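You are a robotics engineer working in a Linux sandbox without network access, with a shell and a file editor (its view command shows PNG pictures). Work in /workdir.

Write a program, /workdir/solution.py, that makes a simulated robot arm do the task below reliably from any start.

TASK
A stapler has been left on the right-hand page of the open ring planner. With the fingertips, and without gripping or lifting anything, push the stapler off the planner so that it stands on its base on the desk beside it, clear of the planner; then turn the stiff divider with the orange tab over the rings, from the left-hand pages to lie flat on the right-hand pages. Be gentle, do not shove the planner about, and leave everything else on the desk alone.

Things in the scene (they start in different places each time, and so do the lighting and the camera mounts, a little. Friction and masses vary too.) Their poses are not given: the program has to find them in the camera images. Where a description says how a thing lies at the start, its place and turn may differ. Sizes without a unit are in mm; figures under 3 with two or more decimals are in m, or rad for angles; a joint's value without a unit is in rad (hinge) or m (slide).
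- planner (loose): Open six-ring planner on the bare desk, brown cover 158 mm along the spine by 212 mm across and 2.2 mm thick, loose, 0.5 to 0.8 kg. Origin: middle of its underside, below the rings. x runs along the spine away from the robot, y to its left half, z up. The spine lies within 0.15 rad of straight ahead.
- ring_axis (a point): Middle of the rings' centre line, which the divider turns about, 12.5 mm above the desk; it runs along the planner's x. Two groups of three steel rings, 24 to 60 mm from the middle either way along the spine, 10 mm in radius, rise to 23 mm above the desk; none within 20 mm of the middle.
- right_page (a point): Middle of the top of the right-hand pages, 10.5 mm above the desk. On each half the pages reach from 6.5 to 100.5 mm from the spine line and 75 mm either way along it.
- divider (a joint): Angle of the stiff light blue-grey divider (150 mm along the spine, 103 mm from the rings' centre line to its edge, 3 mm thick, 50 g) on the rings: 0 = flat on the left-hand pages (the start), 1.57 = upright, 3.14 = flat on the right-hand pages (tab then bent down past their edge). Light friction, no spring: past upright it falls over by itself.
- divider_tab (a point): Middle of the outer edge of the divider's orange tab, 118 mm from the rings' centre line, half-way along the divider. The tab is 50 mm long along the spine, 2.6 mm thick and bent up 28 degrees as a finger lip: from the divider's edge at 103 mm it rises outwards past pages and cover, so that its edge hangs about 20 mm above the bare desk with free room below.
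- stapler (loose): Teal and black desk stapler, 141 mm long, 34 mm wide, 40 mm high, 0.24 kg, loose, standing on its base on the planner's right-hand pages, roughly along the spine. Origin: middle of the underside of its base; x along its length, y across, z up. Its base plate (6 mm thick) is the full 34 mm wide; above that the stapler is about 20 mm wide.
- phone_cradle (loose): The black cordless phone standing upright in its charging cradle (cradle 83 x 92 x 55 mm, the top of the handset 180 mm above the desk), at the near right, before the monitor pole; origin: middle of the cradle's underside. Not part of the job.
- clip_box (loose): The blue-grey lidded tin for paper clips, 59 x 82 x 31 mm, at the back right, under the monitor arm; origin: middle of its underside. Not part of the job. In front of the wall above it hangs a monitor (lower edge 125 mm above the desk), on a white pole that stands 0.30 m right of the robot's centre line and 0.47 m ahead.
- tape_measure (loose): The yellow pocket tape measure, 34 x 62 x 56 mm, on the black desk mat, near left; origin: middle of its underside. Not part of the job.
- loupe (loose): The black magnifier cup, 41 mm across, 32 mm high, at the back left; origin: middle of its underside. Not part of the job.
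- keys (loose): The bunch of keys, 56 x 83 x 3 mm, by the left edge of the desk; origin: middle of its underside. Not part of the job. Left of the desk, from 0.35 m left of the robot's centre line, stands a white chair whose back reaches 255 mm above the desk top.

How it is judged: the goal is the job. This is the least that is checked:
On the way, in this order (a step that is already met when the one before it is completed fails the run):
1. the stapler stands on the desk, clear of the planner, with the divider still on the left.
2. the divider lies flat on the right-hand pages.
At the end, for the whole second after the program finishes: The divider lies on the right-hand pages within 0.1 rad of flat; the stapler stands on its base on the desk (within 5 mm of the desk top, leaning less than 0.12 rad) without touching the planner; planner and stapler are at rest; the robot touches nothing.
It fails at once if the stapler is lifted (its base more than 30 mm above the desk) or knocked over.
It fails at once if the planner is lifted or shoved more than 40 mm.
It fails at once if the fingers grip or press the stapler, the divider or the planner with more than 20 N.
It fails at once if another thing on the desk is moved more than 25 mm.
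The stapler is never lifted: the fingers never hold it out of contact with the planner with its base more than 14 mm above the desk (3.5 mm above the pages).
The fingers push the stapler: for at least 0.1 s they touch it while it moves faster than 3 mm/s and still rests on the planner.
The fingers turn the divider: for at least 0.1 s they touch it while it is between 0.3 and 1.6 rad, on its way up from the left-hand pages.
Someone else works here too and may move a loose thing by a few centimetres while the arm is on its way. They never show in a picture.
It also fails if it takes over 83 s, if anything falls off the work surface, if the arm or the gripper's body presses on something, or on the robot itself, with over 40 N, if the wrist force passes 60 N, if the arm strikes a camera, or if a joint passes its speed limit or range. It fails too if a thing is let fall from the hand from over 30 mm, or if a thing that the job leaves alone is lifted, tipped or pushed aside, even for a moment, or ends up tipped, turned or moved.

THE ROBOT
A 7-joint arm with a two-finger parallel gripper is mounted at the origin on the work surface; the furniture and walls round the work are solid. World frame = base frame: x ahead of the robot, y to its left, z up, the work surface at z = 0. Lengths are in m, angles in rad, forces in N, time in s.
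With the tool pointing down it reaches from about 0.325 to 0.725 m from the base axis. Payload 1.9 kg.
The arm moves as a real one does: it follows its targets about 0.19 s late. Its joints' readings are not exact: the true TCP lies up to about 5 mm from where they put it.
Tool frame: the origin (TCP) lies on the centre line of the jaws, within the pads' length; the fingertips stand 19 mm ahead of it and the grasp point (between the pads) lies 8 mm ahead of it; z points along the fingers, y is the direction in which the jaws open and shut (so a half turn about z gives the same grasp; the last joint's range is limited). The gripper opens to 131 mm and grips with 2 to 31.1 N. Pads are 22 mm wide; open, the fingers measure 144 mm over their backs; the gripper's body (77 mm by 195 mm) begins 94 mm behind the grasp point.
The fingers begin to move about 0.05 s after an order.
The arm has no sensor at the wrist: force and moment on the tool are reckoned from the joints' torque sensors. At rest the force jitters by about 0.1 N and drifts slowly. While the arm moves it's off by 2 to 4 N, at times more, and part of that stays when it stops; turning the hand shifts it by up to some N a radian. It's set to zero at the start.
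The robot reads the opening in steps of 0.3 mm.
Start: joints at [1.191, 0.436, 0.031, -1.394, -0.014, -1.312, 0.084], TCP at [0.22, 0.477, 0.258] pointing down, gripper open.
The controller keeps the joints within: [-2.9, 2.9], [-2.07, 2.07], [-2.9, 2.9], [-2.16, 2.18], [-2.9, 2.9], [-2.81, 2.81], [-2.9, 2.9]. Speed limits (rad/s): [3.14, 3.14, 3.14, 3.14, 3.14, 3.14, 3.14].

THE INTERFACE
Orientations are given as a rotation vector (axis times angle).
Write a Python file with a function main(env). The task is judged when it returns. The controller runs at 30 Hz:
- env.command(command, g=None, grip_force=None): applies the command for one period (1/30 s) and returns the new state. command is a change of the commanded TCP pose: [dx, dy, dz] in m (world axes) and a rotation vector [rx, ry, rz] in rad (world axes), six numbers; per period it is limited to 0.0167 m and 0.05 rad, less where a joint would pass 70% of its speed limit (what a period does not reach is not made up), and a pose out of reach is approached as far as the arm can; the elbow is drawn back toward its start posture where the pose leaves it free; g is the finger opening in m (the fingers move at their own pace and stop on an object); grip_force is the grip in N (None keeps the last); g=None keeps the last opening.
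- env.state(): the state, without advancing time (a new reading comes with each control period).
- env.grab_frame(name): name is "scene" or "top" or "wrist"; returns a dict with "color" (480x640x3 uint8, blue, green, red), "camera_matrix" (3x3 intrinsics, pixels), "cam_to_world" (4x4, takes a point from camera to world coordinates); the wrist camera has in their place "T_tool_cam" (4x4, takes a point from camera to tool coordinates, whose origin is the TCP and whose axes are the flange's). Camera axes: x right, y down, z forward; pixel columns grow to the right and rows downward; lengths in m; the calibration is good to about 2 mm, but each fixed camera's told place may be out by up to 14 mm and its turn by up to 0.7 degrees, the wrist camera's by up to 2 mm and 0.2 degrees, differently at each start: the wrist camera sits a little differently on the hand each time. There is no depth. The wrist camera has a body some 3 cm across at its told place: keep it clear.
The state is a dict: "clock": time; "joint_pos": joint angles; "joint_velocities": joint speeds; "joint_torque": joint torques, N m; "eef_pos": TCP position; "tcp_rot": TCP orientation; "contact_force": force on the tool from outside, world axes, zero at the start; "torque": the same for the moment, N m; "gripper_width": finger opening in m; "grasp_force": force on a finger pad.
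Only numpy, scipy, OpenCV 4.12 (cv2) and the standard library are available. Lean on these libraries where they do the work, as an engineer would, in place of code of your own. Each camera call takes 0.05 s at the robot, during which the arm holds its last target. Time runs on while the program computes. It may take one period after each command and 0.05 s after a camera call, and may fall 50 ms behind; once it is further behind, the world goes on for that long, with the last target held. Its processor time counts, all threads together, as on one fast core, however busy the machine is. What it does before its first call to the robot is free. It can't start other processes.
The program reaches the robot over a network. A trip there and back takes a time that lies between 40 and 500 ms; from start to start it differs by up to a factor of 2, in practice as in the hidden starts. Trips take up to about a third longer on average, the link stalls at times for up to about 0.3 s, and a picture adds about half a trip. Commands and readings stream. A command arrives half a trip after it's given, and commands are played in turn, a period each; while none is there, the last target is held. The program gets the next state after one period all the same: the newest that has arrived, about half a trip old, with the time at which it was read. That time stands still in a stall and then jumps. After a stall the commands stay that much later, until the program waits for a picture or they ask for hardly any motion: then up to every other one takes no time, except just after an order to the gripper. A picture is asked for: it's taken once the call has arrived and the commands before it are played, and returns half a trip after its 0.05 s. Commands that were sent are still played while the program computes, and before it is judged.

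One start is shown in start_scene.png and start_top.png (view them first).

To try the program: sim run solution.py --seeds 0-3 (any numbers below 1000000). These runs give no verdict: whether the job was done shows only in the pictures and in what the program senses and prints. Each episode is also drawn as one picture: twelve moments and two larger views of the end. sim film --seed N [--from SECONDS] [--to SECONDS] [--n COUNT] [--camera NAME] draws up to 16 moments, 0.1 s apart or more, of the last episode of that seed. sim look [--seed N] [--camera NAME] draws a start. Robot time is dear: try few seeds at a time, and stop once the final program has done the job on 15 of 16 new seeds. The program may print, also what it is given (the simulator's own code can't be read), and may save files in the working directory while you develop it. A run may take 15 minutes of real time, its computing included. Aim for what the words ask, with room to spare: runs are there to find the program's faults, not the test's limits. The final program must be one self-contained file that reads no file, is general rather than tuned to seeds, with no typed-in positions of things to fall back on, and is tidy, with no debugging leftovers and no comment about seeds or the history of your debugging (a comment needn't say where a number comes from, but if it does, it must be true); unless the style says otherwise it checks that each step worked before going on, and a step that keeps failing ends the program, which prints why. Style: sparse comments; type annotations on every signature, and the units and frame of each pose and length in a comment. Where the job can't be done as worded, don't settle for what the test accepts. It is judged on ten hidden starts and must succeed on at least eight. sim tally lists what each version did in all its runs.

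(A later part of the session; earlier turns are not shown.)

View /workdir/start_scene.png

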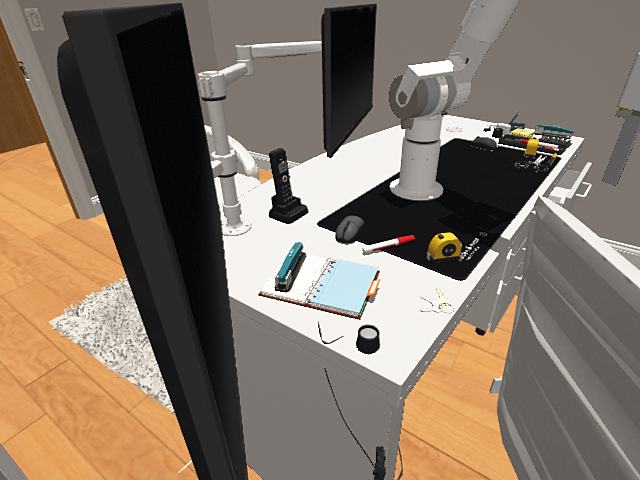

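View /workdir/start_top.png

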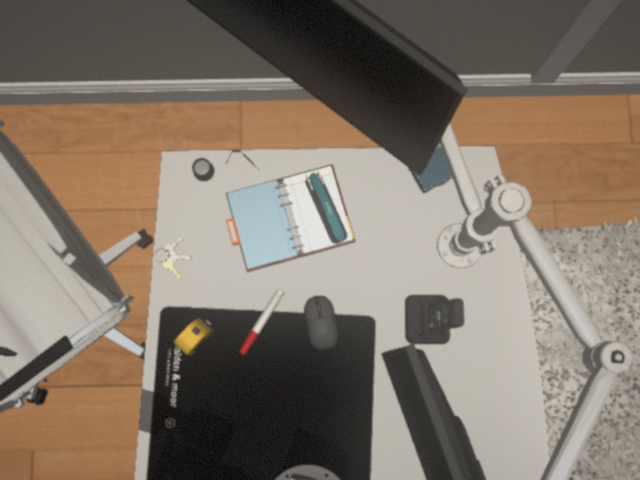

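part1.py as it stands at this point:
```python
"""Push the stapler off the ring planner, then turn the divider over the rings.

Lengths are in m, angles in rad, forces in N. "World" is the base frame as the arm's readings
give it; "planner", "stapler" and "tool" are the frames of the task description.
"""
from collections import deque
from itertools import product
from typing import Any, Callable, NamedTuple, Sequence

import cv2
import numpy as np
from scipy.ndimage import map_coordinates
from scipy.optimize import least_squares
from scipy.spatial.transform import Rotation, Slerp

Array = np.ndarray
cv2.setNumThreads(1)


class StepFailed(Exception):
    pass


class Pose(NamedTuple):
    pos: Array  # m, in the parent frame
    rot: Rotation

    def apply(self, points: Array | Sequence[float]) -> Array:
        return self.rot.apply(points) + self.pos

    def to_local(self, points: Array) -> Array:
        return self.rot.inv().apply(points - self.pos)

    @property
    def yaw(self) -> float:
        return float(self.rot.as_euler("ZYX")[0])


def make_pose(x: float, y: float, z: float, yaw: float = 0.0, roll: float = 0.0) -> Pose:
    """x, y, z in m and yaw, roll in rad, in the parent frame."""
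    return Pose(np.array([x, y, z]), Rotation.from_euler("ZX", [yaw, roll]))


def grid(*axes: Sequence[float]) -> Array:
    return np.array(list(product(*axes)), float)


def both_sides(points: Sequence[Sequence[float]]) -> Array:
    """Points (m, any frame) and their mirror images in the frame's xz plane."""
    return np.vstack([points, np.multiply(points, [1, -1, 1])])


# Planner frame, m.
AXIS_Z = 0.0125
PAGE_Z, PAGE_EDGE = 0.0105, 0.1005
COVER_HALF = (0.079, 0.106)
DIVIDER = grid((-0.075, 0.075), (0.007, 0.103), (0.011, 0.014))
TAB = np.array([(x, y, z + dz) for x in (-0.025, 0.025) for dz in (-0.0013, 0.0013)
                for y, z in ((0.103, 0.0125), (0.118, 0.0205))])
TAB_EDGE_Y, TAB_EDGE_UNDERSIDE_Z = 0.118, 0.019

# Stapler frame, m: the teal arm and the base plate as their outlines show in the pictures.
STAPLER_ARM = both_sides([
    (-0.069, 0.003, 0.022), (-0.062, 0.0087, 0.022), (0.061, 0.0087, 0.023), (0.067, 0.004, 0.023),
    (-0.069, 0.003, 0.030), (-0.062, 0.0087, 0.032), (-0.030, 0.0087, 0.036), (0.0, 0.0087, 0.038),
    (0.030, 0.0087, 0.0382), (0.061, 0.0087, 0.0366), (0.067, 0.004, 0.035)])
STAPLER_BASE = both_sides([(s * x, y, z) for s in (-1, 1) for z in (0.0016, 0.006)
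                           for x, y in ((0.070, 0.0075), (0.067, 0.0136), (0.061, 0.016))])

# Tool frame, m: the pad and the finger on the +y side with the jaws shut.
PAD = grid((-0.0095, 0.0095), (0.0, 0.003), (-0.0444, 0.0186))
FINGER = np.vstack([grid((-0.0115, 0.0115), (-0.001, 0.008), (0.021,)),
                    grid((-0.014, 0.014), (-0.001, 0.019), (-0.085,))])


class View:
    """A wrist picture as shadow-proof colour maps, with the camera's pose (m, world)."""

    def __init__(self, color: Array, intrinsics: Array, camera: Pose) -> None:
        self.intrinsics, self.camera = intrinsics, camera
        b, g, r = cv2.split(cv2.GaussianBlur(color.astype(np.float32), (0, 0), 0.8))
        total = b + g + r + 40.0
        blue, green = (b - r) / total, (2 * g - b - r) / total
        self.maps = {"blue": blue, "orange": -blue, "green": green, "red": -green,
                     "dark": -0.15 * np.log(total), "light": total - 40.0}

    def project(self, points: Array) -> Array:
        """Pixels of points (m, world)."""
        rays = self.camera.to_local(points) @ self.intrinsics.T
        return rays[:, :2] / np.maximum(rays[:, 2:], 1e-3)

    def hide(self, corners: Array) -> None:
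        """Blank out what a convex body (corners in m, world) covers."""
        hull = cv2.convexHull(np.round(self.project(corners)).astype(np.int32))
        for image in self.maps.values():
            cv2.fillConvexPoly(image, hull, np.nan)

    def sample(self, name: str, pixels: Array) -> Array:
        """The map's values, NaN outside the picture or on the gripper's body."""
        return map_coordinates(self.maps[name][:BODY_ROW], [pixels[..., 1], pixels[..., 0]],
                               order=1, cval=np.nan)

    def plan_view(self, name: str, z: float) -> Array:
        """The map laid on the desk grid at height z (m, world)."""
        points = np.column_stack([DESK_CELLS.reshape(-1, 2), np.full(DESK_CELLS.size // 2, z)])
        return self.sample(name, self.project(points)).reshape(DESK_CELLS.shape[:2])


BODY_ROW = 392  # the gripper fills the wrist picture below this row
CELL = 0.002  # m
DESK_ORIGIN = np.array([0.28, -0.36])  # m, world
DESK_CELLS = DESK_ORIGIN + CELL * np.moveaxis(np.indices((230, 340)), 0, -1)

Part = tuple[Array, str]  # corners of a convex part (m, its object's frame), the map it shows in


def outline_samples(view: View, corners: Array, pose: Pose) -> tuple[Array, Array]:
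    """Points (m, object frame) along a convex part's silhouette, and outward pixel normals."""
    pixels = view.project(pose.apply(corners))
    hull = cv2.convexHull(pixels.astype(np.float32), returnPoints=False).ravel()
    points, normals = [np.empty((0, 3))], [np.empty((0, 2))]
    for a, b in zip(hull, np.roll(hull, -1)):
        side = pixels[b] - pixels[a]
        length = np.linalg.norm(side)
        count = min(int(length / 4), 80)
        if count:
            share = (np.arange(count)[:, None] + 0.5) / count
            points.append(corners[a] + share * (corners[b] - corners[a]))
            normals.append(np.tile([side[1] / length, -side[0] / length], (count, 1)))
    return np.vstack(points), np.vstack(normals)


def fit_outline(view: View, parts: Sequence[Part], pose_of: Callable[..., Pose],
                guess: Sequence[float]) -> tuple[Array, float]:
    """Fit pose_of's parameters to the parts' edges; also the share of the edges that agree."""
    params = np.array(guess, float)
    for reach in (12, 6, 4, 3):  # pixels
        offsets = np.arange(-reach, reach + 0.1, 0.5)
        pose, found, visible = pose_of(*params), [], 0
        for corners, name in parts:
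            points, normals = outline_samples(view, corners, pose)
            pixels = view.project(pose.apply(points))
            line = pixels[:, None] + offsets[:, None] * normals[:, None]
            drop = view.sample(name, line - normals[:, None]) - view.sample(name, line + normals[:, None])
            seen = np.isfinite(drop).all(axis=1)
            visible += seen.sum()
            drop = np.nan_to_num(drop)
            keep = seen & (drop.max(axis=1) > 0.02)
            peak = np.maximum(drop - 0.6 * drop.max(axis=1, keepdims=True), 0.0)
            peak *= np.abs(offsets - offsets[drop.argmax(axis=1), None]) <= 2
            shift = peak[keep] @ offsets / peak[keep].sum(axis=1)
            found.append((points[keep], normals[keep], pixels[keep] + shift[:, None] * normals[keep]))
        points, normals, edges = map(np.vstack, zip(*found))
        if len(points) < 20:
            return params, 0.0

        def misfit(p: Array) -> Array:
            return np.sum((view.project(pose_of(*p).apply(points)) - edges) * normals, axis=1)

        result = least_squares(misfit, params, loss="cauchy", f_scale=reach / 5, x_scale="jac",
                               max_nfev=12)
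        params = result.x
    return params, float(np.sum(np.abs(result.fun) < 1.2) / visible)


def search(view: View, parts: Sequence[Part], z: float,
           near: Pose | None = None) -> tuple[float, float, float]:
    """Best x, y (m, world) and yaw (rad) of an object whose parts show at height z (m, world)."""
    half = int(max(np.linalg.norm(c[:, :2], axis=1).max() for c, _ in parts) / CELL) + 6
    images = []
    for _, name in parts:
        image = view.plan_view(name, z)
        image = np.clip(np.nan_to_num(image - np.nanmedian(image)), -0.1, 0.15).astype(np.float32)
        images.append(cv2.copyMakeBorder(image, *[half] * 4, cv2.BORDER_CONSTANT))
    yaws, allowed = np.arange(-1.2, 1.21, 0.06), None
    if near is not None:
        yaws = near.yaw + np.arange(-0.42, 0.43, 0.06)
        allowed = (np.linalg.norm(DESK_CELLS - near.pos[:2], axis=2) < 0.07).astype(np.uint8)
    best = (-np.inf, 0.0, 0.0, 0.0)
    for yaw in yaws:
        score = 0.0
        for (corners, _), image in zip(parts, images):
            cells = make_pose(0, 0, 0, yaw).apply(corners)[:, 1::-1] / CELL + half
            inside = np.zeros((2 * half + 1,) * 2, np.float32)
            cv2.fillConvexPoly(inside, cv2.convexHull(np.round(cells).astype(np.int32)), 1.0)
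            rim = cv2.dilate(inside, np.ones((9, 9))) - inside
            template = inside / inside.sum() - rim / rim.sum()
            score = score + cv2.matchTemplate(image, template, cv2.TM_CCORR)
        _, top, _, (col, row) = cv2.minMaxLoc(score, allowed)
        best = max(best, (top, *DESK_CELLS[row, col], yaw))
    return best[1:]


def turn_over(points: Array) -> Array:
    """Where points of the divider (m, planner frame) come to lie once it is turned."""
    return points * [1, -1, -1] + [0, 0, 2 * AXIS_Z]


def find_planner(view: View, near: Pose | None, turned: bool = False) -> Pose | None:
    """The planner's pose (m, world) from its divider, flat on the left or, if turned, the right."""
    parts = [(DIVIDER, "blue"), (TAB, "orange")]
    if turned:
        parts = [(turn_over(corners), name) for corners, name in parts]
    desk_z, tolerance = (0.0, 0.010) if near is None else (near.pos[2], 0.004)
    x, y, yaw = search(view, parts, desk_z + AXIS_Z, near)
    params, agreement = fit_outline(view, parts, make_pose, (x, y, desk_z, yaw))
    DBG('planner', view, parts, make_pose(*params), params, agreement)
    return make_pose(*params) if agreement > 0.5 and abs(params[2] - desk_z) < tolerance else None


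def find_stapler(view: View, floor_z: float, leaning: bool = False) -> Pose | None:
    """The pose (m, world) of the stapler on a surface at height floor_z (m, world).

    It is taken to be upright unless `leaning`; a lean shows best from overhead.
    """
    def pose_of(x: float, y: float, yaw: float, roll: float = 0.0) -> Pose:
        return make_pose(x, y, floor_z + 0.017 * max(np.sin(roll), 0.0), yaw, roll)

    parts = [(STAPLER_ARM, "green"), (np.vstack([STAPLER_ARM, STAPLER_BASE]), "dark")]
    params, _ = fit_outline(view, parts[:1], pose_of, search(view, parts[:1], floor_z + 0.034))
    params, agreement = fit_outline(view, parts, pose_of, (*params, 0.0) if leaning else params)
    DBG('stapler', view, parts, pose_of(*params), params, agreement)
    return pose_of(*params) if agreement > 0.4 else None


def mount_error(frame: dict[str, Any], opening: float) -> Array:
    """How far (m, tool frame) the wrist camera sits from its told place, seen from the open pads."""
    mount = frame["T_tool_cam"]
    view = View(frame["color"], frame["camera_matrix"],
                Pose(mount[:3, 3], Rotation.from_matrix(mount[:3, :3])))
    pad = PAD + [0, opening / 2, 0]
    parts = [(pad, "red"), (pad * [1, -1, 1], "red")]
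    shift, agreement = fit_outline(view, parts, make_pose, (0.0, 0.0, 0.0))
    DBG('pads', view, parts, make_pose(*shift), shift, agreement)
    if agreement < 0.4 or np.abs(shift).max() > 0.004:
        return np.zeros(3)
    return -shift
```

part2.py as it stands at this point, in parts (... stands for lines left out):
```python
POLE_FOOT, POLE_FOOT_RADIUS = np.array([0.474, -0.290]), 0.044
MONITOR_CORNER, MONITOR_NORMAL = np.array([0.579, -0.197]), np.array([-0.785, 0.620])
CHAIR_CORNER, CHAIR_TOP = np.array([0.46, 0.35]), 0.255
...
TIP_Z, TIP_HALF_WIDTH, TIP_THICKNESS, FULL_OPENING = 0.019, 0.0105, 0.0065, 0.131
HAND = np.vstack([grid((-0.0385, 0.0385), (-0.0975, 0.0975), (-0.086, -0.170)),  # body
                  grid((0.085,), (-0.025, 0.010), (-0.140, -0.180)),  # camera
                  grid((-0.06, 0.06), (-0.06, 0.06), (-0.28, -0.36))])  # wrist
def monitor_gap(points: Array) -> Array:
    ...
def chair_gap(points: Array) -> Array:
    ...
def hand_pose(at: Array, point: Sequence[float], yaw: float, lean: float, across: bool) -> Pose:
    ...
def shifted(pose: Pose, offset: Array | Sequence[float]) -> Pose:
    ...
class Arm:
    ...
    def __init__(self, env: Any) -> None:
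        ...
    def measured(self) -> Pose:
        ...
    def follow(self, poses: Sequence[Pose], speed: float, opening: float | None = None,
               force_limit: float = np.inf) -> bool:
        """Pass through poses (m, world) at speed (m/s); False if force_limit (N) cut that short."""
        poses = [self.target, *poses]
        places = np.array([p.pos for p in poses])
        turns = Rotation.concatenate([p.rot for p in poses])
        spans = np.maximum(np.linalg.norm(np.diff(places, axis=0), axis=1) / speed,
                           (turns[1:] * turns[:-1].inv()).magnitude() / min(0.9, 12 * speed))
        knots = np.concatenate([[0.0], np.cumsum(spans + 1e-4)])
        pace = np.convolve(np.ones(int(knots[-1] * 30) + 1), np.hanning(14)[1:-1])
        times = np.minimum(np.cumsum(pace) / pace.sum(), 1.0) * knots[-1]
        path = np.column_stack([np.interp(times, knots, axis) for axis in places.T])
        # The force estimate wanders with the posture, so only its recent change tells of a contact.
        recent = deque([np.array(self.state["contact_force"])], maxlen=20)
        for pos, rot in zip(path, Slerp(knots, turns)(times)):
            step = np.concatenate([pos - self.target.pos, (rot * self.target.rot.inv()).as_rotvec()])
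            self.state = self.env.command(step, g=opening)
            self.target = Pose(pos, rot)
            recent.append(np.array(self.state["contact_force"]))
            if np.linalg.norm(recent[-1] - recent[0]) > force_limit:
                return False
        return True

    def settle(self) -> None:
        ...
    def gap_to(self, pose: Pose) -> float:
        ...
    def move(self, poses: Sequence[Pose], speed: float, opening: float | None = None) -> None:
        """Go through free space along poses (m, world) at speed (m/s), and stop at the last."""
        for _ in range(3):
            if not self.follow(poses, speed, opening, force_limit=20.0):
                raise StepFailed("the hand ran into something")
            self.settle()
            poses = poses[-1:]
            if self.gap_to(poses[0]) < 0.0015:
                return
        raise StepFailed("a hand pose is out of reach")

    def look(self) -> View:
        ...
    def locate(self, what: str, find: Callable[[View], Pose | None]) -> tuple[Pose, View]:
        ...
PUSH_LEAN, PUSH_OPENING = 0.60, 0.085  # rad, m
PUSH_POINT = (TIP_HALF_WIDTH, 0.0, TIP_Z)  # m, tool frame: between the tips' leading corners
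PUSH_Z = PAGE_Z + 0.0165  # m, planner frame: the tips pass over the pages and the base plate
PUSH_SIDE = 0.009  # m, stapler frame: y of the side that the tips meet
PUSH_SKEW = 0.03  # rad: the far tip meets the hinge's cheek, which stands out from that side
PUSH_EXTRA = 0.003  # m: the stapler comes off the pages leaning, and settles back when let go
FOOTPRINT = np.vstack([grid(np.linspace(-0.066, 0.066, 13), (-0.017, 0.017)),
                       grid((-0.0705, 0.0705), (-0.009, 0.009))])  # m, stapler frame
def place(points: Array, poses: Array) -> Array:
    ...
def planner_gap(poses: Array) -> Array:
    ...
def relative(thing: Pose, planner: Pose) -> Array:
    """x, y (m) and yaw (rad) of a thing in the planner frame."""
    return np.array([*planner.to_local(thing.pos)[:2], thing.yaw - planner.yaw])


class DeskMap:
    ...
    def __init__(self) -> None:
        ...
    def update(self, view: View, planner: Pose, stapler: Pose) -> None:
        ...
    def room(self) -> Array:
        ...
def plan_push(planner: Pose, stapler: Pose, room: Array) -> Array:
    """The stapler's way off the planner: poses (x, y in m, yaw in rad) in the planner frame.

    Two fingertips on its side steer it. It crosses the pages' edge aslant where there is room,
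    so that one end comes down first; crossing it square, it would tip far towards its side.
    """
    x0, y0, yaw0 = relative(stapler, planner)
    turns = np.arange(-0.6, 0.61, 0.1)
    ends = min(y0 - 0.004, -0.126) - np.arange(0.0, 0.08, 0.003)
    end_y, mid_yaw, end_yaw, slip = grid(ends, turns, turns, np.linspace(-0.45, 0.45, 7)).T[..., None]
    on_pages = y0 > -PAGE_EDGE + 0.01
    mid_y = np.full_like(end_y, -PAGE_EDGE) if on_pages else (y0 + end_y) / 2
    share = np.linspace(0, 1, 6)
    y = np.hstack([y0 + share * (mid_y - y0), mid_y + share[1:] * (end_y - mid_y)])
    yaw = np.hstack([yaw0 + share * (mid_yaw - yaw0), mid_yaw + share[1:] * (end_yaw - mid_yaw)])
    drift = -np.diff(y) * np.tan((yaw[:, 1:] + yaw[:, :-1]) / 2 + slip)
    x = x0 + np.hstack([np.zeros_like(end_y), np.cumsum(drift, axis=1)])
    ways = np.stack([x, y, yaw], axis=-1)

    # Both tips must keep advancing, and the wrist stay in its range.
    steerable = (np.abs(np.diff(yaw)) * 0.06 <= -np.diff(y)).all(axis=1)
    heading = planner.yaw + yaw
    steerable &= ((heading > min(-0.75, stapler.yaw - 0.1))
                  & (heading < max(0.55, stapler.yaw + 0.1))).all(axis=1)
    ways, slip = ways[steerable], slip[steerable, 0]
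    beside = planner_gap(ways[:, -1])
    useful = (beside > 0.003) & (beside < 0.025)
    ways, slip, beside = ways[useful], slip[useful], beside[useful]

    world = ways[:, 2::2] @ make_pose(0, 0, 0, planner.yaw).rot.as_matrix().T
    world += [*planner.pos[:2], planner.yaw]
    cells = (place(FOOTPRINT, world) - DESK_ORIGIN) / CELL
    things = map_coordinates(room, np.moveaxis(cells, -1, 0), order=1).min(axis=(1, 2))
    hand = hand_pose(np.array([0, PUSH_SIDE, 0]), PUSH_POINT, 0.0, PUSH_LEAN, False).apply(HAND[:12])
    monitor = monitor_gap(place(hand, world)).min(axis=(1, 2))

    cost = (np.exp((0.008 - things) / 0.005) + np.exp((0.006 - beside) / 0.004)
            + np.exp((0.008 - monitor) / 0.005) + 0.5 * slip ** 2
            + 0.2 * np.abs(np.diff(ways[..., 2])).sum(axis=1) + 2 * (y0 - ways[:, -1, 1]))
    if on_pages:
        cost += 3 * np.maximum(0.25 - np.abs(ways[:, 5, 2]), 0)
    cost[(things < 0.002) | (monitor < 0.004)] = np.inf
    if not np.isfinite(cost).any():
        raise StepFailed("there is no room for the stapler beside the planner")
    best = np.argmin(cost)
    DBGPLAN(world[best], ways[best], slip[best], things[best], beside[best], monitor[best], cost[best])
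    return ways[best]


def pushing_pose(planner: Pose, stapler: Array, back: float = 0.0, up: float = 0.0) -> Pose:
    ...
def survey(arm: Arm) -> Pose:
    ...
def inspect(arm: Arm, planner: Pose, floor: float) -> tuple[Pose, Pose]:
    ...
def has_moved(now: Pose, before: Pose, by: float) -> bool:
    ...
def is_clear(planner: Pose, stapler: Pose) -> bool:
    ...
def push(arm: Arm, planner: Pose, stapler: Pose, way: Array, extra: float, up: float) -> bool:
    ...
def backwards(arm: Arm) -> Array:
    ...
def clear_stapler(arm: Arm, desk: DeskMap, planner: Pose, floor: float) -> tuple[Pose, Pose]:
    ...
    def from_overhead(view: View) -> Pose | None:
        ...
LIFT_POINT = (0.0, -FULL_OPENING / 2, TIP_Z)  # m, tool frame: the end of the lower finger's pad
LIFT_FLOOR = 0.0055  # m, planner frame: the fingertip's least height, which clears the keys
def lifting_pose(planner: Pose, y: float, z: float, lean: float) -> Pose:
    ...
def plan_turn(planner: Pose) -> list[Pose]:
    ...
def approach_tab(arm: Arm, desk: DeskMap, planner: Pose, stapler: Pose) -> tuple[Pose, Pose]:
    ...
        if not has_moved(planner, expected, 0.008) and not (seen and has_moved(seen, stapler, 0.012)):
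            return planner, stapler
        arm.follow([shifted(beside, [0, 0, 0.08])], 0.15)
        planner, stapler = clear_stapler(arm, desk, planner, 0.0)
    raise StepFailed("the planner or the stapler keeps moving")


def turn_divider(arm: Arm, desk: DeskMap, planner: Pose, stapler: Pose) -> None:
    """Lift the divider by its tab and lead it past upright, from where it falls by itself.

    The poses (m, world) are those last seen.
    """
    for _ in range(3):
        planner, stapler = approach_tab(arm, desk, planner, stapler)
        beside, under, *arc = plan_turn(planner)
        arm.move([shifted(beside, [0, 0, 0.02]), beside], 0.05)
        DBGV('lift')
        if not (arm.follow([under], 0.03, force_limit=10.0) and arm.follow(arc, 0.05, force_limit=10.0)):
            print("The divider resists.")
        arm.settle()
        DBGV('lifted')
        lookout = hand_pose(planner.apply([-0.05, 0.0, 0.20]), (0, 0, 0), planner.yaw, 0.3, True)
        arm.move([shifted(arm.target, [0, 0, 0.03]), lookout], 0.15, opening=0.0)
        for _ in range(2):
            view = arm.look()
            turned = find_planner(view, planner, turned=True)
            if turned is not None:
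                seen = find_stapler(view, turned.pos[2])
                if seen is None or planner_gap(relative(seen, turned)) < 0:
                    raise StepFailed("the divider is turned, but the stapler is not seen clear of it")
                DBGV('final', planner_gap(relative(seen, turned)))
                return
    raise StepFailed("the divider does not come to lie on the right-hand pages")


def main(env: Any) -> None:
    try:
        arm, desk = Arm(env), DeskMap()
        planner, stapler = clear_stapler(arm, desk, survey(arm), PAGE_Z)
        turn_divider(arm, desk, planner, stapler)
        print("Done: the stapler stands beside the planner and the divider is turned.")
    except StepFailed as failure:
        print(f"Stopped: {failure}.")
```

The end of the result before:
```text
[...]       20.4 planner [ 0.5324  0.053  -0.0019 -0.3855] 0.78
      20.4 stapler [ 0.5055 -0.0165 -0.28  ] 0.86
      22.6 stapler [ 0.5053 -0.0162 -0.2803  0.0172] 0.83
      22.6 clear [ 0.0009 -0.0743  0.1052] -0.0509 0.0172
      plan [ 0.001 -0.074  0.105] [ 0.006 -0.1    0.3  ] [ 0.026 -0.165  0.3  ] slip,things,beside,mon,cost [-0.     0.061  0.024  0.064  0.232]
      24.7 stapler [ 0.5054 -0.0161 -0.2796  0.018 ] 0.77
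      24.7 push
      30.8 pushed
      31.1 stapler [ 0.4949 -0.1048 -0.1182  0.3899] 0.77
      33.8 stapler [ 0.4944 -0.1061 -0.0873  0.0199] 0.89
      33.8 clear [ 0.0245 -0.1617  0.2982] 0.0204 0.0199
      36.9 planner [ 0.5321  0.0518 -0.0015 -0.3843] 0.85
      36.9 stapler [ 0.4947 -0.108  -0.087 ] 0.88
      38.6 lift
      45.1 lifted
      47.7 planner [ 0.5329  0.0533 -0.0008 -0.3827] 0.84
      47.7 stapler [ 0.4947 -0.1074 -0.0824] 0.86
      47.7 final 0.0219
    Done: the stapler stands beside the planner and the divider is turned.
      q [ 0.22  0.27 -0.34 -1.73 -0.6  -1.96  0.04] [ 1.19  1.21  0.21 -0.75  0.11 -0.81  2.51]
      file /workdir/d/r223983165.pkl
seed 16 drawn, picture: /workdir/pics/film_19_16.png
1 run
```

```bash
cd /workdir; python3 - <<'E'
import re
s=open('part1.py').read()+open('part2.py').read()
s=''.join(l for l in s.splitlines(True) if not l.strip().startswith('DBG'))
def cut(a,b):
    global s
    i=s.index(a);j=s.index(b,i);t=s[i:j];s=s[:i]+s[j:];return t
g=cut('BODY_ROW = 392','Part = tuple')
s=s.replace('class View:',g.rstrip()+'\n\n\nclass View:').replace('(-0.085,))])\n\n\nBODY_ROW','(-0.085,))])\n\nBODY_ROW')
s=s.replace('''CELL = 0.002  # m
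DESK_ORIGIN = np.array([0.28, -0.36])  # m, world
''','''
# The desk as a grid, m, world.
CELL = 0.002
DESK_ORIGIN = np.array([0.28, -0.36])
''')
s=s.replace('''def turn_divider(arm: Arm, desk: DeskMap, planner: Pose, stapler: Pose) -> None:''','''def turn_divider(arm: Arm, desk: DeskMap, planner: Pose, stapler: Pose) -> float:''')
s=s.replace("The poses (m, world) are those last seen.","The poses (m, world) are those last seen. Returns the gap (m) left to the stapler.")
s=s.replace('''                if seen is None or planner_gap(relative(seen, turned)) < 0:
''','''                gap = 0.0 if seen is None else float(planner_gap(relative(seen, turned)))
                if gap <= 0.0:
''').replace('''clear of it")
                return
''','''clear of it")
                return gap
''')
s=s.replace('''        turn_divider(arm, desk, planner, stapler)
        print("Done: the stapler stands beside the planner and the divider is turned.")''','''        gap = turn_divider(arm, desk, planner, stapler)
        print(f"Done: the divider is turned and the stapler stands {gap * 1000:.0f} mm clear.")''')
s=s.replace('''        if not (arm.follow([under], 0.03, force_limit=10.0) and arm.follow(arc, 0.05, force_limit=10.0)):''','''        if not (arm.follow([under], 0.03, force_limit=8.0) and arm.follow(arc, 0.05, force_limit=8.0)):''')
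s=s.replace('''def grid(*axes: Sequence[float]) -> Array:
''','''def grid(*axes: Sequence[float]) -> Array:
    """Every combination of the axes' values, one to a row."""
''')
s=s.replace('''    def apply(self, points: Array | Sequence[float]) -> Array:
''','''    def apply(self, points: Array | Sequence[float]) -> Array:
        """Points (m) from this frame to the parent frame."""
''').replace('''    def to_local(self, points: Array) -> Array:
''','''    def to_local(self, points: Array) -> Array:
        """Points (m) from the parent frame to this frame."""
''')
s=s.replace('''    """Fit pose_of's parameters to the parts' edges; also the share of the edges that agree."""''','''    """Fit the parameters (m, rad) of a pose in the view's frame; also the share of agreeing edges."""''')
s=s.replace('''    """Points (m, object frame) along a convex part's silhouette, and outward pixel normals."""''','''    """Points (m, object frame) on the outline of a part at pose (m, world); their pixel normals."""''')
s=s.replace('''    """Best x, y (m, world) and yaw (rad) of an object whose parts show at height z (m, world)."""''','''    """Best x, y (m, world) and yaw (rad) of an object whose parts show at height z (m, world).

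    `near` (m, world) is where it was last seen.
    """''')
s=s.replace('''    """The stapler's way off the planner: poses (x, y in m, yaw in rad) in the planner frame.

''','''    """The stapler's way off the planner: poses (x, y in m, yaw in rad) in the planner frame.

    planner and stapler are poses (m, world), room the free distance (m) round each desk cell.
''')
s=s.replace('"""x, y (m) and yaw (rad) of a thing in the planner frame."""','"""x, y (m) and yaw (rad) of a thing in the planner frame, from both poses (m, world)."""')
s=s.replace('''        """Go through free space along poses (m, world) at speed (m/s), and stop at the last."""''','''        """Go freely along poses (m, world) at speed (m/s) with an opening (m), and stop."""''')
s=s.replace('''        """Pass through poses (m, world) at speed (m/s); False if force_limit (N) cut that short."""''','''        """Pass through poses (m, world) at speed (m/s) with an opening (m).

        False if a jump in the force of more than force_limit (N) cut the move short.
        """''')
s=s.replace('''    """How far (m, tool frame) the wrist camera sits from its told place, seen from the open pads."""''','''    """The wrist camera's offset (m, tool frame) from its told place, from the pads at opening (m)."""''')
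s=re.sub(r'\n{4,}','\n\n\n',s)
open('solution.py','w').write(s)
E
cat solution.py; awk 'length>105' solution.py
```

```text
"""Push the stapler off the ring planner, then turn the divider over the rings.

Lengths are in m, angles in rad, forces in N. "World" is the base frame as the arm's readings
give it; "planner", "stapler" and "tool" are the frames of the task description.
"""
from collections import deque
from itertools import product
from typing import Any, Callable, NamedTuple, Sequence

import cv2
import numpy as np
from scipy.ndimage import map_coordinates
from scipy.optimize import least_squares
from scipy.spatial.transform import Rotation, Slerp

Array = np.ndarray
cv2.setNumThreads(1)


class StepFailed(Exception):
    pass


class Pose(NamedTuple):
    pos: Array  # m, in the parent frame
    rot: Rotation

    def apply(self, points: Array | Sequence[float]) -> Array:
        """Points (m) from this frame to the parent frame."""
        return self.rot.apply(points) + self.pos

    def to_local(self, points: Array) -> Array:
        """Points (m) from the parent frame to this frame."""
        return self.rot.inv().apply(points - self.pos)

    @property
    def yaw(self) -> float:
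        return float(self.rot.as_euler("ZYX")[0])


def make_pose(x: float, y: float, z: float, yaw: float = 0.0, roll: float = 0.0) -> Pose:
    """x, y, z in m and yaw, roll in rad, in the parent frame."""
    return Pose(np.array([x, y, z]), Rotation.from_euler("ZX", [yaw, roll]))


def grid(*axes: Sequence[float]) -> Array:
    """Every combination of the axes' values, one to a row."""
    return np.array(list(product(*axes)), float)


def both_sides(points: Sequence[Sequence[float]]) -> Array:
    """Points (m, any frame) and their mirror images in the frame's xz plane."""
    return np.vstack([points, np.multiply(points, [1, -1, 1])])


# Planner frame, m.
AXIS_Z = 0.0125
PAGE_Z, PAGE_EDGE = 0.0105, 0.1005
COVER_HALF = (0.079, 0.106)
DIVIDER = grid((-0.075, 0.075), (0.007, 0.103), (0.011, 0.014))
TAB = np.array([(x, y, z + dz) for x in (-0.025, 0.025) for dz in (-0.0013, 0.0013)
                for y, z in ((0.103, 0.0125), (0.118, 0.0205))])
TAB_EDGE_Y, TAB_EDGE_UNDERSIDE_Z = 0.118, 0.019

# Stapler frame, m: the teal arm and the base plate as their outlines show in the pictures.
STAPLER_ARM = both_sides([
    (-0.069, 0.003, 0.022), (-0.062, 0.0087, 0.022), (0.061, 0.0087, 0.023), (0.067, 0.004, 0.023),
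    (-0.069, 0.003, 0.030), (-0.062, 0.0087, 0.032), (-0.030, 0.0087, 0.036), (0.0, 0.0087, 0.038),
    (0.030, 0.0087, 0.0382), (0.061, 0.0087, 0.0366), (0.067, 0.004, 0.035)])
STAPLER_BASE = both_sides([(s * x, y, z) for s in (-1, 1) for z in (0.0016, 0.006)
                           for x, y in ((0.070, 0.0075), (0.067, 0.0136), (0.061, 0.016))])

# Tool frame, m: the pad and the finger on the +y side with the jaws shut.
PAD = grid((-0.0095, 0.0095), (0.0, 0.003), (-0.0444, 0.0186))
FINGER = np.vstack([grid((-0.0115, 0.0115), (-0.001, 0.008), (0.021,)),
                    grid((-0.014, 0.014), (-0.001, 0.019), (-0.085,))])

BODY_ROW = 392  # the gripper fills the wrist picture below this row

# The desk as a grid, m, world.
CELL = 0.002
DESK_ORIGIN = np.array([0.28, -0.36])
DESK_CELLS = DESK_ORIGIN + CELL * np.moveaxis(np.indices((230, 340)), 0, -1)


class View:
    """A wrist picture as shadow-proof colour maps, with the camera's pose (m, world)."""

    def __init__(self, color: Array, intrinsics: Array, camera: Pose) -> None:
        self.intrinsics, self.camera = intrinsics, camera
        b, g, r = cv2.split(cv2.GaussianBlur(color.astype(np.float32), (0, 0), 0.8))
        total = b + g + r + 40.0
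        blue, green = (b - r) / total, (2 * g - b - r) / total
        self.maps = {"blue": blue, "orange": -blue, "green": green, "red": -green,
                     "dark": -0.15 * np.log(total), "light": total - 40.0}

    def project(self, points: Array) -> Array:
        """Pixels of points (m, world)."""
        rays = self.camera.to_local(points) @ self.intrinsics.T
        return rays[:, :2] / np.maximum(rays[:, 2:], 1e-3)

    def hide(self, corners: Array) -> None:
        """Blank out what a convex body (corners in m, world) covers."""
        hull = cv2.convexHull(np.round(self.project(corners)).astype(np.int32))
        for image in self.maps.values():
            cv2.fillConvexPoly(image, hull, np.nan)

    def sample(self, name: str, pixels: Array) -> Array:
        """The map's values, NaN outside the picture or on the gripper's body."""
        return map_coordinates(self.maps[name][:BODY_ROW], [pixels[..., 1], pixels[..., 0]],
                               order=1, cval=np.nan)

    def plan_view(self, name: str, z: float) -> Array:
        """The map laid on the desk grid at height z (m, world)."""
        points = np.column_stack([DESK_CELLS.reshape(-1, 2), np.full(DESK_CELLS.size // 2, z)])
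        return self.sample(name, self.project(points)).reshape(DESK_CELLS.shape[:2])


Part = tuple[Array, str]  # corners of a convex part (m, its object's frame), the map it shows in


def outline_samples(view: View, corners: Array, pose: Pose) -> tuple[Array, Array]:
    """Points (m, object frame) on the outline of a part at pose (m, world); their pixel normals."""
    pixels = view.project(pose.apply(corners))
    hull = cv2.convexHull(pixels.astype(np.float32), returnPoints=False).ravel()
    points, normals = [np.empty((0, 3))], [np.empty((0, 2))]
    for a, b in zip(hull, np.roll(hull, -1)):
        side = pixels[b] - pixels[a]
        length = np.linalg.norm(side)
        count = min(int(length / 4), 80)
        if count:
            share = (np.arange(count)[:, None] + 0.5) / count
            points.append(corners[a] + share * (corners[b] - corners[a]))
            normals.append(np.tile([side[1] / length, -side[0] / length], (count, 1)))
    return np.vstack(points), np.vstack(normals)


def fit_outline(view: View, parts: Sequence[Part], pose_of: Callable[..., Pose],
                guess: Sequence[float]) -> tuple[Array, float]:
    """Fit the parameters (m, rad) of a pose in the view's frame; also the share of agreeing edges."""
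    params = np.array(guess, float)
    for reach in (12, 6, 4, 3):  # pixels
        offsets = np.arange(-reach, reach + 0.1, 0.5)
        pose, found, visible = pose_of(*params), [], 0
        for corners, name in parts:
            points, normals = outline_samples(view, corners, pose)
            pixels = view.project(pose.apply(points))
            line = pixels[:, None] + offsets[:, None] * normals[:, None]
            drop = view.sample(name, line - normals[:, None]) - view.sample(name, line + normals[:, None])
            seen = np.isfinite(drop).all(axis=1)
            visible += seen.sum()
            drop = np.nan_to_num(drop)
            keep = seen & (drop.max(axis=1) > 0.02)
            peak = np.maximum(drop - 0.6 * drop.max(axis=1, keepdims=True), 0.0)
            peak *= np.abs(offsets - offsets[drop.argmax(axis=1), None]) <= 2
            shift = peak[keep] @ offsets / peak[keep].sum(axis=1)
            found.append((points[keep], normals[keep], pixels[keep] + shift[:, None] * normals[keep]))
        points, normals, edges = map(np.vstack, zip(*found))
        if len(points) < 20:
            return params, 0.0

        def misfit(p: Array) -> Array:
            return np.sum((view.project(pose_of(*p).apply(points)) - edges) * normals, axis=1)

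        result = least_squares(misfit, params, loss="cauchy", f_scale=reach / 5, x_scale="jac",
                               max_nfev=12)
        params = result.x
    return params, float(np.sum(np.abs(result.fun) < 1.2) / visible)


def search(view: View, parts: Sequence[Part], z: float,
           near: Pose | None = None) -> tuple[float, float, float]:
    """Best x, y (m, world) and yaw (rad) of an object whose parts show at height z (m, world).

    `near` (m, world) is where it was last seen.
    """
    half = int(max(np.linalg.norm(c[:, :2], axis=1).max() for c, _ in parts) / CELL) + 6
    images = []
    for _, name in parts:
        image = view.plan_view(name, z)
        image = np.clip(np.nan_to_num(image - np.nanmedian(image)), -0.1, 0.15).astype(np.float32)
        images.append(cv2.copyMakeBorder(image, *[half] * 4, cv2.BORDER_CONSTANT))
    yaws, allowed = np.arange(-1.2, 1.21, 0.06), None
    if near is not None:
        yaws = near.yaw + np.arange(-0.42, 0.43, 0.06)
        allowed = (np.linalg.norm(DESK_CELLS - near.pos[:2], axis=2) < 0.07).astype(np.uint8)
    best = (-np.inf, 0.0, 0.0, 0.0)
    for yaw in yaws:
        score = 0.0
        for (corners, _), image in zip(parts, images):
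            cells = make_pose(0, 0, 0, yaw).apply(corners)[:, 1::-1] / CELL + half
            inside = np.zeros((2 * half + 1,) * 2, np.float32)
            cv2.fillConvexPoly(inside, cv2.convexHull(np.round(cells).astype(np.int32)), 1.0)
            rim = cv2.dilate(inside, np.ones((9, 9))) - inside
            template = inside / inside.sum() - rim / rim.sum()
            score = score + cv2.matchTemplate(image, template, cv2.TM_CCORR)
        _, top, _, (col, row) = cv2.minMaxLoc(score, allowed)
        best = max(best, (top, *DESK_CELLS[row, col], yaw))
    return best[1:]


def turn_over(points: Array) -> Array:
    """Where points of the divider (m, planner frame) come to lie once it is turned."""
    return points * [1, -1, -1] + [0, 0, 2 * AXIS_Z]


def find_planner(view: View, near: Pose | None, turned: bool = False) -> Pose | None:
    """The planner's pose (m, world) from its divider, flat on the left or, if turned, the right."""
    parts = [(DIVIDER, "blue"), (TAB, "orange")]
    if turned:
        parts = [(turn_over(corners), name) for corners, name in parts]
    desk_z, tolerance = (0.0, 0.010) if near is None else (near.pos[2], 0.004)
    x, y, yaw = search(view, parts, desk_z + AXIS_Z, near)
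    params, agreement = fit_outline(view, parts, make_pose, (x, y, desk_z, yaw))
    return make_pose(*params) if agreement > 0.5 and abs(params[2] - desk_z) < tolerance else None


def find_stapler(view: View, floor_z: float, leaning: bool = False) -> Pose | None:
    """The pose (m, world) of the stapler on a surface at height floor_z (m, world).

    It is taken to be upright unless `leaning`; a lean shows best from overhead.
    """
    def pose_of(x: float, y: float, yaw: float, roll: float = 0.0) -> Pose:
        return make_pose(x, y, floor_z + 0.017 * max(np.sin(roll), 0.0), yaw, roll)

    parts = [(STAPLER_ARM, "green"), (np.vstack([STAPLER_ARM, STAPLER_BASE]), "dark")]
    params, _ = fit_outline(view, parts[:1], pose_of, search(view, parts[:1], floor_z + 0.034))
    params, agreement = fit_outline(view, parts, pose_of, (*params, 0.0) if leaning else params)
    return pose_of(*params) if agreement > 0.4 else None


def mount_error(frame: dict[str, Any], opening: float) -> Array:
    """The wrist camera's offset (m, tool frame) from its told place, from the pads at opening (m)."""
    mount = frame["T_tool_cam"]
    view = View(frame["color"], frame["camera_matrix"],
                Pose(mount[:3, 3], Rotation.from_matrix(mount[:3, :3])))
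    pad = PAD + [0, opening / 2, 0]
    parts = [(pad, "red"), (pad * [1, -1, 1], "red")]
    shift, agreement = fit_outline(view, parts, make_pose, (0.0, 0.0, 0.0))
    if agreement < 0.4 or np.abs(shift).max() > 0.004:
        return np.zeros(3)
    return -shift


# Fixed furniture, m, world.
POLE_FOOT, POLE_FOOT_RADIUS = np.array([0.474, -0.290]), 0.044
MONITOR_CORNER, MONITOR_NORMAL = np.array([0.579, -0.197]), np.array([-0.785, 0.620])
CHAIR_CORNER, CHAIR_TOP = np.array([0.46, 0.35]), 0.255

# Tool frame, m.
TIP_Z, TIP_HALF_WIDTH, TIP_THICKNESS, FULL_OPENING = 0.019, 0.0105, 0.0065, 0.131
HAND = np.vstack([grid((-0.0385, 0.0385), (-0.0975, 0.0975), (-0.086, -0.170)),  # body
                  grid((0.085,), (-0.025, 0.010), (-0.140, -0.180)),  # camera
                  grid((-0.06, 0.06), (-0.06, 0.06), (-0.28, -0.36))])  # wrist


def monitor_gap(points: Array) -> Array:
    """Distance (m) of points (m, world) in front of the monitor's screen."""
    return (points[..., :2] - MONITOR_CORNER) @ MONITOR_NORMAL


def chair_gap(points: Array) -> Array:
    """Distance (m) of points (m, world) beside or above the chair's back, which runs off aslant."""
    beside = CHAIR_CORNER[1] + np.maximum(points[..., 0] - CHAIR_CORNER[0], 0) - points[..., 1]
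    return np.maximum(beside, points[..., 2] - CHAIR_TOP)


def hand_pose(at: Array, point: Sequence[float], yaw: float, lean: float, across: bool) -> Pose:
    """The TCP pose (m, world) that puts `point` (m, tool frame) at `at` (m, world).

    The hand leans (rad) to the left of the heading yaw (rad). Its jaws open across the heading
    with the camera ahead, or else along it with the camera on the right.
    """
    spin = 0.0 if across else -np.pi / 2
    rot = Rotation.from_euler("ZXZ", [yaw, -lean, spin]) * Rotation.from_euler("X", np.pi)
    return Pose(at - rot.apply(point), rot)


def shifted(pose: Pose, offset: Array | Sequence[float]) -> Pose:
    """The pose moved by offset (m, world)."""
    return Pose(pose.pos + offset, pose.rot)


class Arm:
    """Smooth moves of the TCP, and wrist pictures taken at rest."""

    def __init__(self, env: Any) -> None:
        self.env = env
        self.state = env.state()
        self.target = self.measured()
        self.mount_shift = mount_error(env.grab_frame("wrist"), self.state["gripper_width"])

    def measured(self) -> Pose:
        """The TCP pose (m, world) as last read."""
        return Pose(np.array(self.state["eef_pos"]), Rotation.from_rotvec(self.state["tcp_rot"]))

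    def follow(self, poses: Sequence[Pose], speed: float, opening: float | None = None,
               force_limit: float = np.inf) -> bool:
        """Pass through poses (m, world) at speed (m/s) with an opening (m).

        False if a jump in the force of more than force_limit (N) cut the move short.
        """
        poses = [self.target, *poses]
        places = np.array([p.pos for p in poses])
        turns = Rotation.concatenate([p.rot for p in poses])
        spans = np.maximum(np.linalg.norm(np.diff(places, axis=0), axis=1) / speed,
                           (turns[1:] * turns[:-1].inv()).magnitude() / min(0.9, 12 * speed))
        knots = np.concatenate([[0.0], np.cumsum(spans + 1e-4)])
        pace = np.convolve(np.ones(int(knots[-1] * 30) + 1), np.hanning(14)[1:-1])
        times = np.minimum(np.cumsum(pace) / pace.sum(), 1.0) * knots[-1]
        path = np.column_stack([np.interp(times, knots, axis) for axis in places.T])
        # The force estimate wanders with the posture, so only its recent change tells of a contact.
        recent = deque([np.array(self.state["contact_force"])], maxlen=20)
        for pos, rot in zip(path, Slerp(knots, turns)(times)):
            step = np.concatenate([pos - self.target.pos, (rot * self.target.rot.inv()).as_rotvec()])
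            self.state = self.env.command(step, g=opening)
            self.target = Pose(pos, rot)
            recent.append(np.array(self.state["contact_force"]))
< truncated lines 319-379 >
....0, TIP_Z)  # m, tool frame: between the tips' leading corners
PUSH_Z = PAGE_Z + 0.0165  # m, planner frame: the tips pass over the pages and the base plate
PUSH_SIDE = 0.009  # m, stapler frame: y of the side that the tips meet
PUSH_SKEW = 0.03  # rad: the far tip meets the hinge's cheek, which stands out from that side
PUSH_EXTRA = 0.003  # m: the stapler comes off the pages leaning, and settles back when let go
FOOTPRINT = np.vstack([grid(np.linspace(-0.066, 0.066, 13), (-0.017, 0.017)),
                       grid((-0.0705, 0.0705), (-0.009, 0.009))])  # m, stapler frame


def place(points: Array, poses: Array) -> Array:
    """Plane points (m) carried by each of the poses (x, y in m, yaw in rad) to their frame."""
    spots = (poses[..., :1] + 1j * poses[..., 1:2]
             + np.exp(1j * poses[..., 2:]) * (points[:, 0] + 1j * points[:, 1]))
    return np.stack([spots.real, spots.imag], axis=-1)


def planner_gap(poses: Array) -> Array:
    """Gap (m) from stapler poses (m, rad; planner frame) to the cover and to where the tab lands."""
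    spots = np.abs(place(FOOTPRINT, poses))
    gaps = []
    for half in (COVER_HALF, (0.025, TAB_EDGE_Y + 0.001)):
        beyond = spots - half
        gaps.append(np.linalg.norm(np.maximum(beyond, 0), axis=-1) + np.minimum(beyond.max(-1), 0))
    return np.minimum(*gaps).min(axis=-1)


def relative(thing: Pose, planner: Pose) -> Array:
    """x, y (m) and yaw (rad) of a thing in the planner frame, from both poses (m, world)."""
    return np.array([*planner.to_local(thing.pos)[:2], thing.yaw - planner.yaw])


class DeskMap:
    """The desk cells that other things take up; a cell out of sight stays as it was last seen."""

    def __init__(self) -> None:
        self.taken = np.zeros(DESK_CELLS.shape[:2], np.uint8)

    def update(self, view: View, planner: Pose, stapler: Pose) -> None:
        """Take in a picture, all but the planner and the stapler (poses in m, world)."""
        view.hide(planner.apply(grid((-0.083, 0.083), (-0.11, 0.125), (0.0, 0.014))))
        view.hide(stapler.apply(grid((-0.075, 0.075), (-0.021, 0.021), (0.0, 0.044))))
        light, blue = (view.plan_view(name, planner.pos[2]) for name in ("light", "blue"))
        seen = np.isfinite(light)
        around = seen & (np.linalg.norm(DESK_CELLS - planner.apply([0, -0.14, 0])[:2], axis=2) < 0.12)
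        bare = around & (light >= np.percentile(light[around], 70))
        shade, tint = light / np.median(light[bare]), blue - np.median(blue[bare])
        taken = ((shade < 0.42) | (np.abs(tint) > 0.06)).astype(np.uint8)
        self.taken[seen] = cv2.morphologyEx(taken, cv2.MORPH_OPEN, np.ones((3, 3)))[seen]

    def room(self) -> Array:
        """Distance (m) from each cell to the nearest thing; the pole's foot is white like the desk."""
        things = (cv2.distanceTransform(1 - self.taken, cv2.DIST_L2, cv2.DIST_MASK_PRECISE) - 1) * CELL
        return np.minimum(things, np.linalg.norm(DESK_CELLS - POLE_FOOT, axis=2) - POLE_FOOT_RADIUS)


def plan_push(planner: Pose, stapler: Pose, room: Array) -> Array:
    """The stapler's way off the planner: poses (x, y in m, yaw in rad) in the planner frame.

    planner and stapler are poses (m, world), room the free distance (m) round each desk cell.
    Two fingertips on its side steer it. It crosses the pages' edge aslant where there is room,
    so that one end comes down first; crossing it square, it would tip far towards its side.
    """
    x0, y0, yaw0 = relative(stapler, planner)
    turns = np.arange(-0.6, 0.61, 0.1)
    ends = min(y0 - 0.004, -0.126) - np.arange(0.0, 0.08, 0.003)
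    end_y, mid_yaw, end_yaw, slip = grid(ends, turns, turns, np.linspace(-0.45, 0.45, 7)).T[..., None]
    on_pages = y0 > -PAGE_EDGE + 0.01
    mid_y = np.full_like(end_y, -PAGE_EDGE) if on_pages else (y0 + end_y) / 2
    share = np.linspace(0, 1, 6)
    y = np.hstack([y0 + share * (mid_y - y0), mid_y + share[1:] * (end_y - mid_y)])
    yaw = np.hstack([yaw0 + share * (mid_yaw - yaw0), mid_yaw + share[1:] * (end_yaw - mid_yaw)])
    drift = -np.diff(y) * np.tan((yaw[:, 1:] + yaw[:, :-1]) / 2 + slip)
    x = x0 + np.hstack([np.zeros_like(end_y), np.cumsum(drift, axis=1)])
    ways = np.stack([x, y, yaw], axis=-1)

    # Both tips must keep advancing, and the wrist stay in its range.
    steerable = (np.abs(np.diff(yaw)) * 0.06 <= -np.diff(y)).all(axis=1)
    heading = planner.yaw + yaw
    steerable &= ((heading > min(-0.75, stapler.yaw - 0.1))
                  & (heading < max(0.55, stapler.yaw + 0.1))).all(axis=1)
    ways, slip = ways[steerable], slip[steerable, 0]
    beside = planner_gap(ways[:, -1])
    useful = (beside > 0.003) & (beside < 0.025)
    ways, slip, beside = ways[useful], slip[useful], beside[useful]

    world = ways[:, 2::2] @ make_pose(0, 0, 0, planner.yaw).rot.as_matrix().T
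    world += [*planner.pos[:2], planner.yaw]
    cells = (place(FOOTPRINT, world) - DESK_ORIGIN) / CELL
    things = map_coordinates(room, np.moveaxis(cells, -1, 0), order=1).min(axis=(1, 2))
    hand = hand_pose(np.array([0, PUSH_SIDE, 0]), PUSH_POINT, 0.0, PUSH_LEAN, False).apply(HAND[:12])
    monitor = monitor_gap(place(hand, world)).min(axis=(1, 2))

    cost = (np.exp((0.008 - things) / 0.005) + np.exp((0.006 - beside) / 0.004)
            + np.exp((0.008 - monitor) / 0.005) + 0.5 * slip ** 2
            + 0.2 * np.abs(np.diff(ways[..., 2])).sum(axis=1) + 2 * (y0 - ways[:, -1, 1]))
    if on_pages:
        cost += 3 * np.maximum(0.25 - np.abs(ways[:, 5, 2]), 0)
    cost[(things < 0.002) | (monitor < 0.004)] = np.inf
    if not np.isfinite(cost).any():
        raise StepFailed("there is no room for the stapler beside the planner")
    best = np.argmin(cost)
    return ways[best]


def pushing_pose(planner: Pose, stapler: Array, back: float = 0.0, up: float = 0.0) -> Pose:
    """The TCP pose (m, world) at a stapler pose (m, rad; planner frame), or back and up (m) from it."""
    at = [*place(np.array([[0, PUSH_SIDE + back]]), stapler)[0], PUSH_Z + up]
    yaw = planner.yaw + stapler[2] + PUSH_SKEW
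    return hand_pose(planner.apply(at), PUSH_POINT, yaw, PUSH_LEAN, False)


def survey(arm: Arm) -> Pose:
    """Cross over the chair to above the desk's middle; the planner's pose (m, world)."""
    start = arm.target
    arm.follow([Pose(np.array([*start.pos[:2], CHAIR_TOP + 0.07]), start.rot),
                hand_pose(np.array([0.38, 0.24, CHAIR_TOP + 0.07]), (0, 0, 0), 0.5, 0.0, True)], 0.25)
    arm.move([hand_pose(np.array([0.47, 0.02, 0.24]), (0, 0, 0), 0.0, 0.0, True)], 0.25, opening=0.0)
    return arm.locate("the planner", lambda view: find_planner(view, None))[0]


def inspect(arm: Arm, planner: Pose, floor: float) -> tuple[Pose, Pose]:
    """Look from the left: the poses (m, world) of the planner and the stapler.

    floor (m, planner frame) is the height that the stapler should be standing at.
    """
    for _ in range(3):
        lookout = hand_pose(planner.apply([0, 0.08, 0.11]), (0, 0, 0), planner.yaw, PUSH_LEAN, False)
        arm.move([lookout], 0.2, PUSH_OPENING)
        expected = planner
        planner, view = arm.locate("the planner", lambda v: find_planner(v, expected))
        floor_z = planner.pos[2] + floor
        stapler = find_stapler(view, floor_z) or find_stapler(view, floor_z, leaning=True)
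        if stapler is not None and not has_moved(planner, expected, 0.015):
            return planner, stapler
    raise StepFailed("cannot make out the stapler standing on its base")


def has_moved(now: Pose, before: Pose, by: float) -> bool:
    """Whether a thing (poses in m, world) has slid by more than `by` (m), or turned as far."""
    return max(np.linalg.norm(now.pos[:2] - before.pos[:2]), 0.07 * abs(now.yaw - before.yaw)) > by


def is_clear(planner: Pose, stapler: Pose) -> bool:
    """Whether the stapler stands upright, off the planner and out of the tab's way (m, world)."""
    roll = stapler.rot.as_euler("ZYX")[2]
    return planner_gap(relative(stapler, planner)) > 0.0015 and abs(roll) < 0.12


def push(arm: Arm, planner: Pose, stapler: Pose, way: Array, extra: float, up: float) -> bool:
    """Push the stapler (m, world) along its way (m, rad; planner frame) and extra (m) further.

    The tips pass `up` (m) higher than usual. False if the stapler was moved before they got to it.
    """
    arm.move([pushing_pose(planner, way[0], back=0.012, up=0.025),
              pushing_pose(planner, way[0], back=0.008, up=up)], 0.06)
    seen = find_stapler(arm.look(), stapler.pos[2], leaning=True)
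    in_place = seen is not None and not has_moved(seen, stapler, 0.006)
    if in_place:
        poses = [pushing_pose(planner, pose, up=up) for pose in way]
        poses.append(pushing_pose(planner, way[-1], back=-extra, up=up))
        if arm.follow(poses, 0.02, force_limit=8.0):
            arm.settle()
        else:
            print("The stapler resists.")
        arm.follow([shifted(arm.target, 0.017 * backwards(arm) + [0, 0, 0.002])], 0.025)
    arm.move([shifted(arm.target, 0.010 * backwards(arm) + [0, 0, 0.04])], 0.1)
    return in_place


def backwards(arm: Arm) -> Array:
    """The level unit vector (world) from the stapler back to the pushing hand."""
    return np.cross([0, 0, 1], arm.target.rot.apply([0, -1, 0]))


def clear_stapler(arm: Arm, desk: DeskMap, planner: Pose, floor: float) -> tuple[Pose, Pose]:
    """Get the stapler, now at height floor (m), clear of the planner; both their poses (m, world)."""
    def from_overhead(view: View) -> Pose | None:
        return find_stapler(view, planner.pos[2] + floor, leaning=True)

    for _ in range(5):
        planner, expected = inspect(arm, planner, floor)
        arm.move([pushing_pose(planner, relative(expected, planner), back=0.02, up=0.04)], 0.15)
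        stapler, view = arm.locate("the stapler", from_overhead)
        if has_moved(stapler, expected, 0.006 if floor else 0.02):
            continue
        desk.update(view, planner, stapler)
        x, y, yaw = start = relative(stapler, planner)
        if floor and y + PUSH_OPENING / 2 * abs(yaw) > -0.046:
            # No room between it and the rings: first ease it outwards with the tips above them.
            push(arm, planner, stapler, np.array([start, (x, min(y, -0.068), yaw)]), 0.0, up=0.012)
            continue
        if not is_clear(planner, stapler):
            way = plan_push(planner, stapler, desk.room())
            if not push(arm, planner, stapler, way, PUSH_EXTRA if floor else 0.0, up=0.0):
                continue
            floor = 0.0
            stapler, _ = arm.locate("the stapler standing on its base", from_overhead)
        if is_clear(planner, stapler):
            return planner, stapler
    raise StepFailed("the stapler does not come clear of the planner")


LIFT_POINT = (0.0, -FULL_OPENING / 2, TIP_Z)  # m, tool frame: the end of the lower finger's pad
LIFT_FLOOR = 0.0055  # m, planner frame: the fingertip's least height, which clears the keys


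def lifting_pose(planner: Pose, y: float, z: float, lean: float) -> Pose:
    """The TCP pose (m, world) with the lower pad's end at y, z (m, planner frame), leaning (rad)."""
    return hand_pose(planner.apply([0, y, z]), LIFT_POINT, planner.yaw, lean, True)


def plan_turn(planner: Pose) -> list[Pose]:
    """TCP poses (m, world): beside the tab, under it, then round the rings to well past upright."""
    for lean in np.arange(0.76, 0.41, -0.04):
        z = LIFT_FLOOR + TIP_THICKNESS * np.sin(lean)
        y = TAB_EDGE_Y + 0.001 - (TAB_EDGE_UNDERSIDE_Z - z) * np.tan(lean)
        poses = [lifting_pose(planner, TAB_EDGE_Y + 0.008, z, lean)]
        if chair_gap(poses[0].apply(HAND)).min() > 0.015:
            break
    start, radius = np.arctan2(z - AXIS_Z, y), np.hypot(z - AXIS_Z, y)
    for angle in np.linspace(start, 2.15, 27):
        r = radius + 0.0005 * (angle - start)  # sliding inwards, the pad would jam on the tab
        pose = lifting_pose(planner, r * np.cos(angle), AXIS_Z + r * np.sin(angle),
                            lean + np.interp(angle, (0.0, 2.0), (0.0, 0.42)))
        upper_finger = FINGER + [0, FULL_OPENING / 2, 0]
        if monitor_gap(pose.apply(np.vstack([HAND, upper_finger]))).min() < 0.005:
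            break
        poses.append(pose)
    return poses


def approach_tab(arm: Arm, desk: DeskMap, planner: Pose, stapler: Pose) -> tuple[Pose, Pose]:
    """Hover by the tab, with the stapler still out of its way; both their poses (m, world)."""
    for _ in range(3):
        beside = plan_turn(planner)[0]
        arm.move([shifted(beside, [0, 0, 0.07]), shifted(beside, [0, 0, 0.035])], 0.15, FULL_OPENING)
        expected = planner
        planner, view = arm.locate("the divider", lambda v: find_planner(v, expected))
        seen = find_stapler(view, planner.pos[2])
        if not has_moved(planner, expected, 0.008) and not (seen and has_moved(seen, stapler, 0.012)):
            return planner, stapler
        arm.follow([shifted(beside, [0, 0, 0.08])], 0.15)
        planner, stapler = clear_stapler(arm, desk, planner, 0.0)
    raise StepFailed("the planner or the stapler keeps moving")


def turn_divider(arm: Arm, desk: DeskMap, planner: Pose, stapler: Pose) -> float:
    """Lift the divider by its tab and lead it past upright, from where it falls by itself.

    The poses (m, world) are those last seen. Returns the gap (m) left to the stapler.
    """
    for _ in range(3):
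        planner, stapler = approach_tab(arm, desk, planner, stapler)
        beside, under, *arc = plan_turn(planner)
        arm.move([shifted(beside, [0, 0, 0.02]), beside], 0.05)
        if not (arm.follow([under], 0.03, force_limit=8.0) and arm.follow(arc, 0.05, force_limit=8.0)):
            print("The divider resists.")
        arm.settle()
        lookout = hand_pose(planner.apply([-0.05, 0.0, 0.20]), (0, 0, 0), planner.yaw, 0.3, True)
        arm.move([shifted(arm.target, [0, 0, 0.03]), lookout], 0.15, opening=0.0)
        for _ in range(2):
            view = arm.look()
            turned = find_planner(view, planner, turned=True)
            if turned is not None:
                seen = find_stapler(view, turned.pos[2])
                gap = 0.0 if seen is None else float(planner_gap(relative(seen, turned)))
                if gap <= 0.0:
                    raise StepFailed("the divider is turned, but the stapler is not seen clear of it")
                return gap
    raise StepFailed("the divider does not come to lie on the right-hand pages")


def main(env: Any) -> None:
    try:
        arm, desk = Arm(env), DeskMap()
        planner, stapler = clear_stapler(arm, desk, survey(arm), PAGE_Z)
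        gap = turn_divider(arm, desk, planner, stapler)
        print(f"Done: the divider is turned and the stapler stands {gap * 1000:.0f} mm clear.")
    except StepFailed as failure:
        print(f"Stopped: {failure}.")
            drop = view.sample(name, line - normals[:, None]) - view.sample(name, line + normals[:, None])
```

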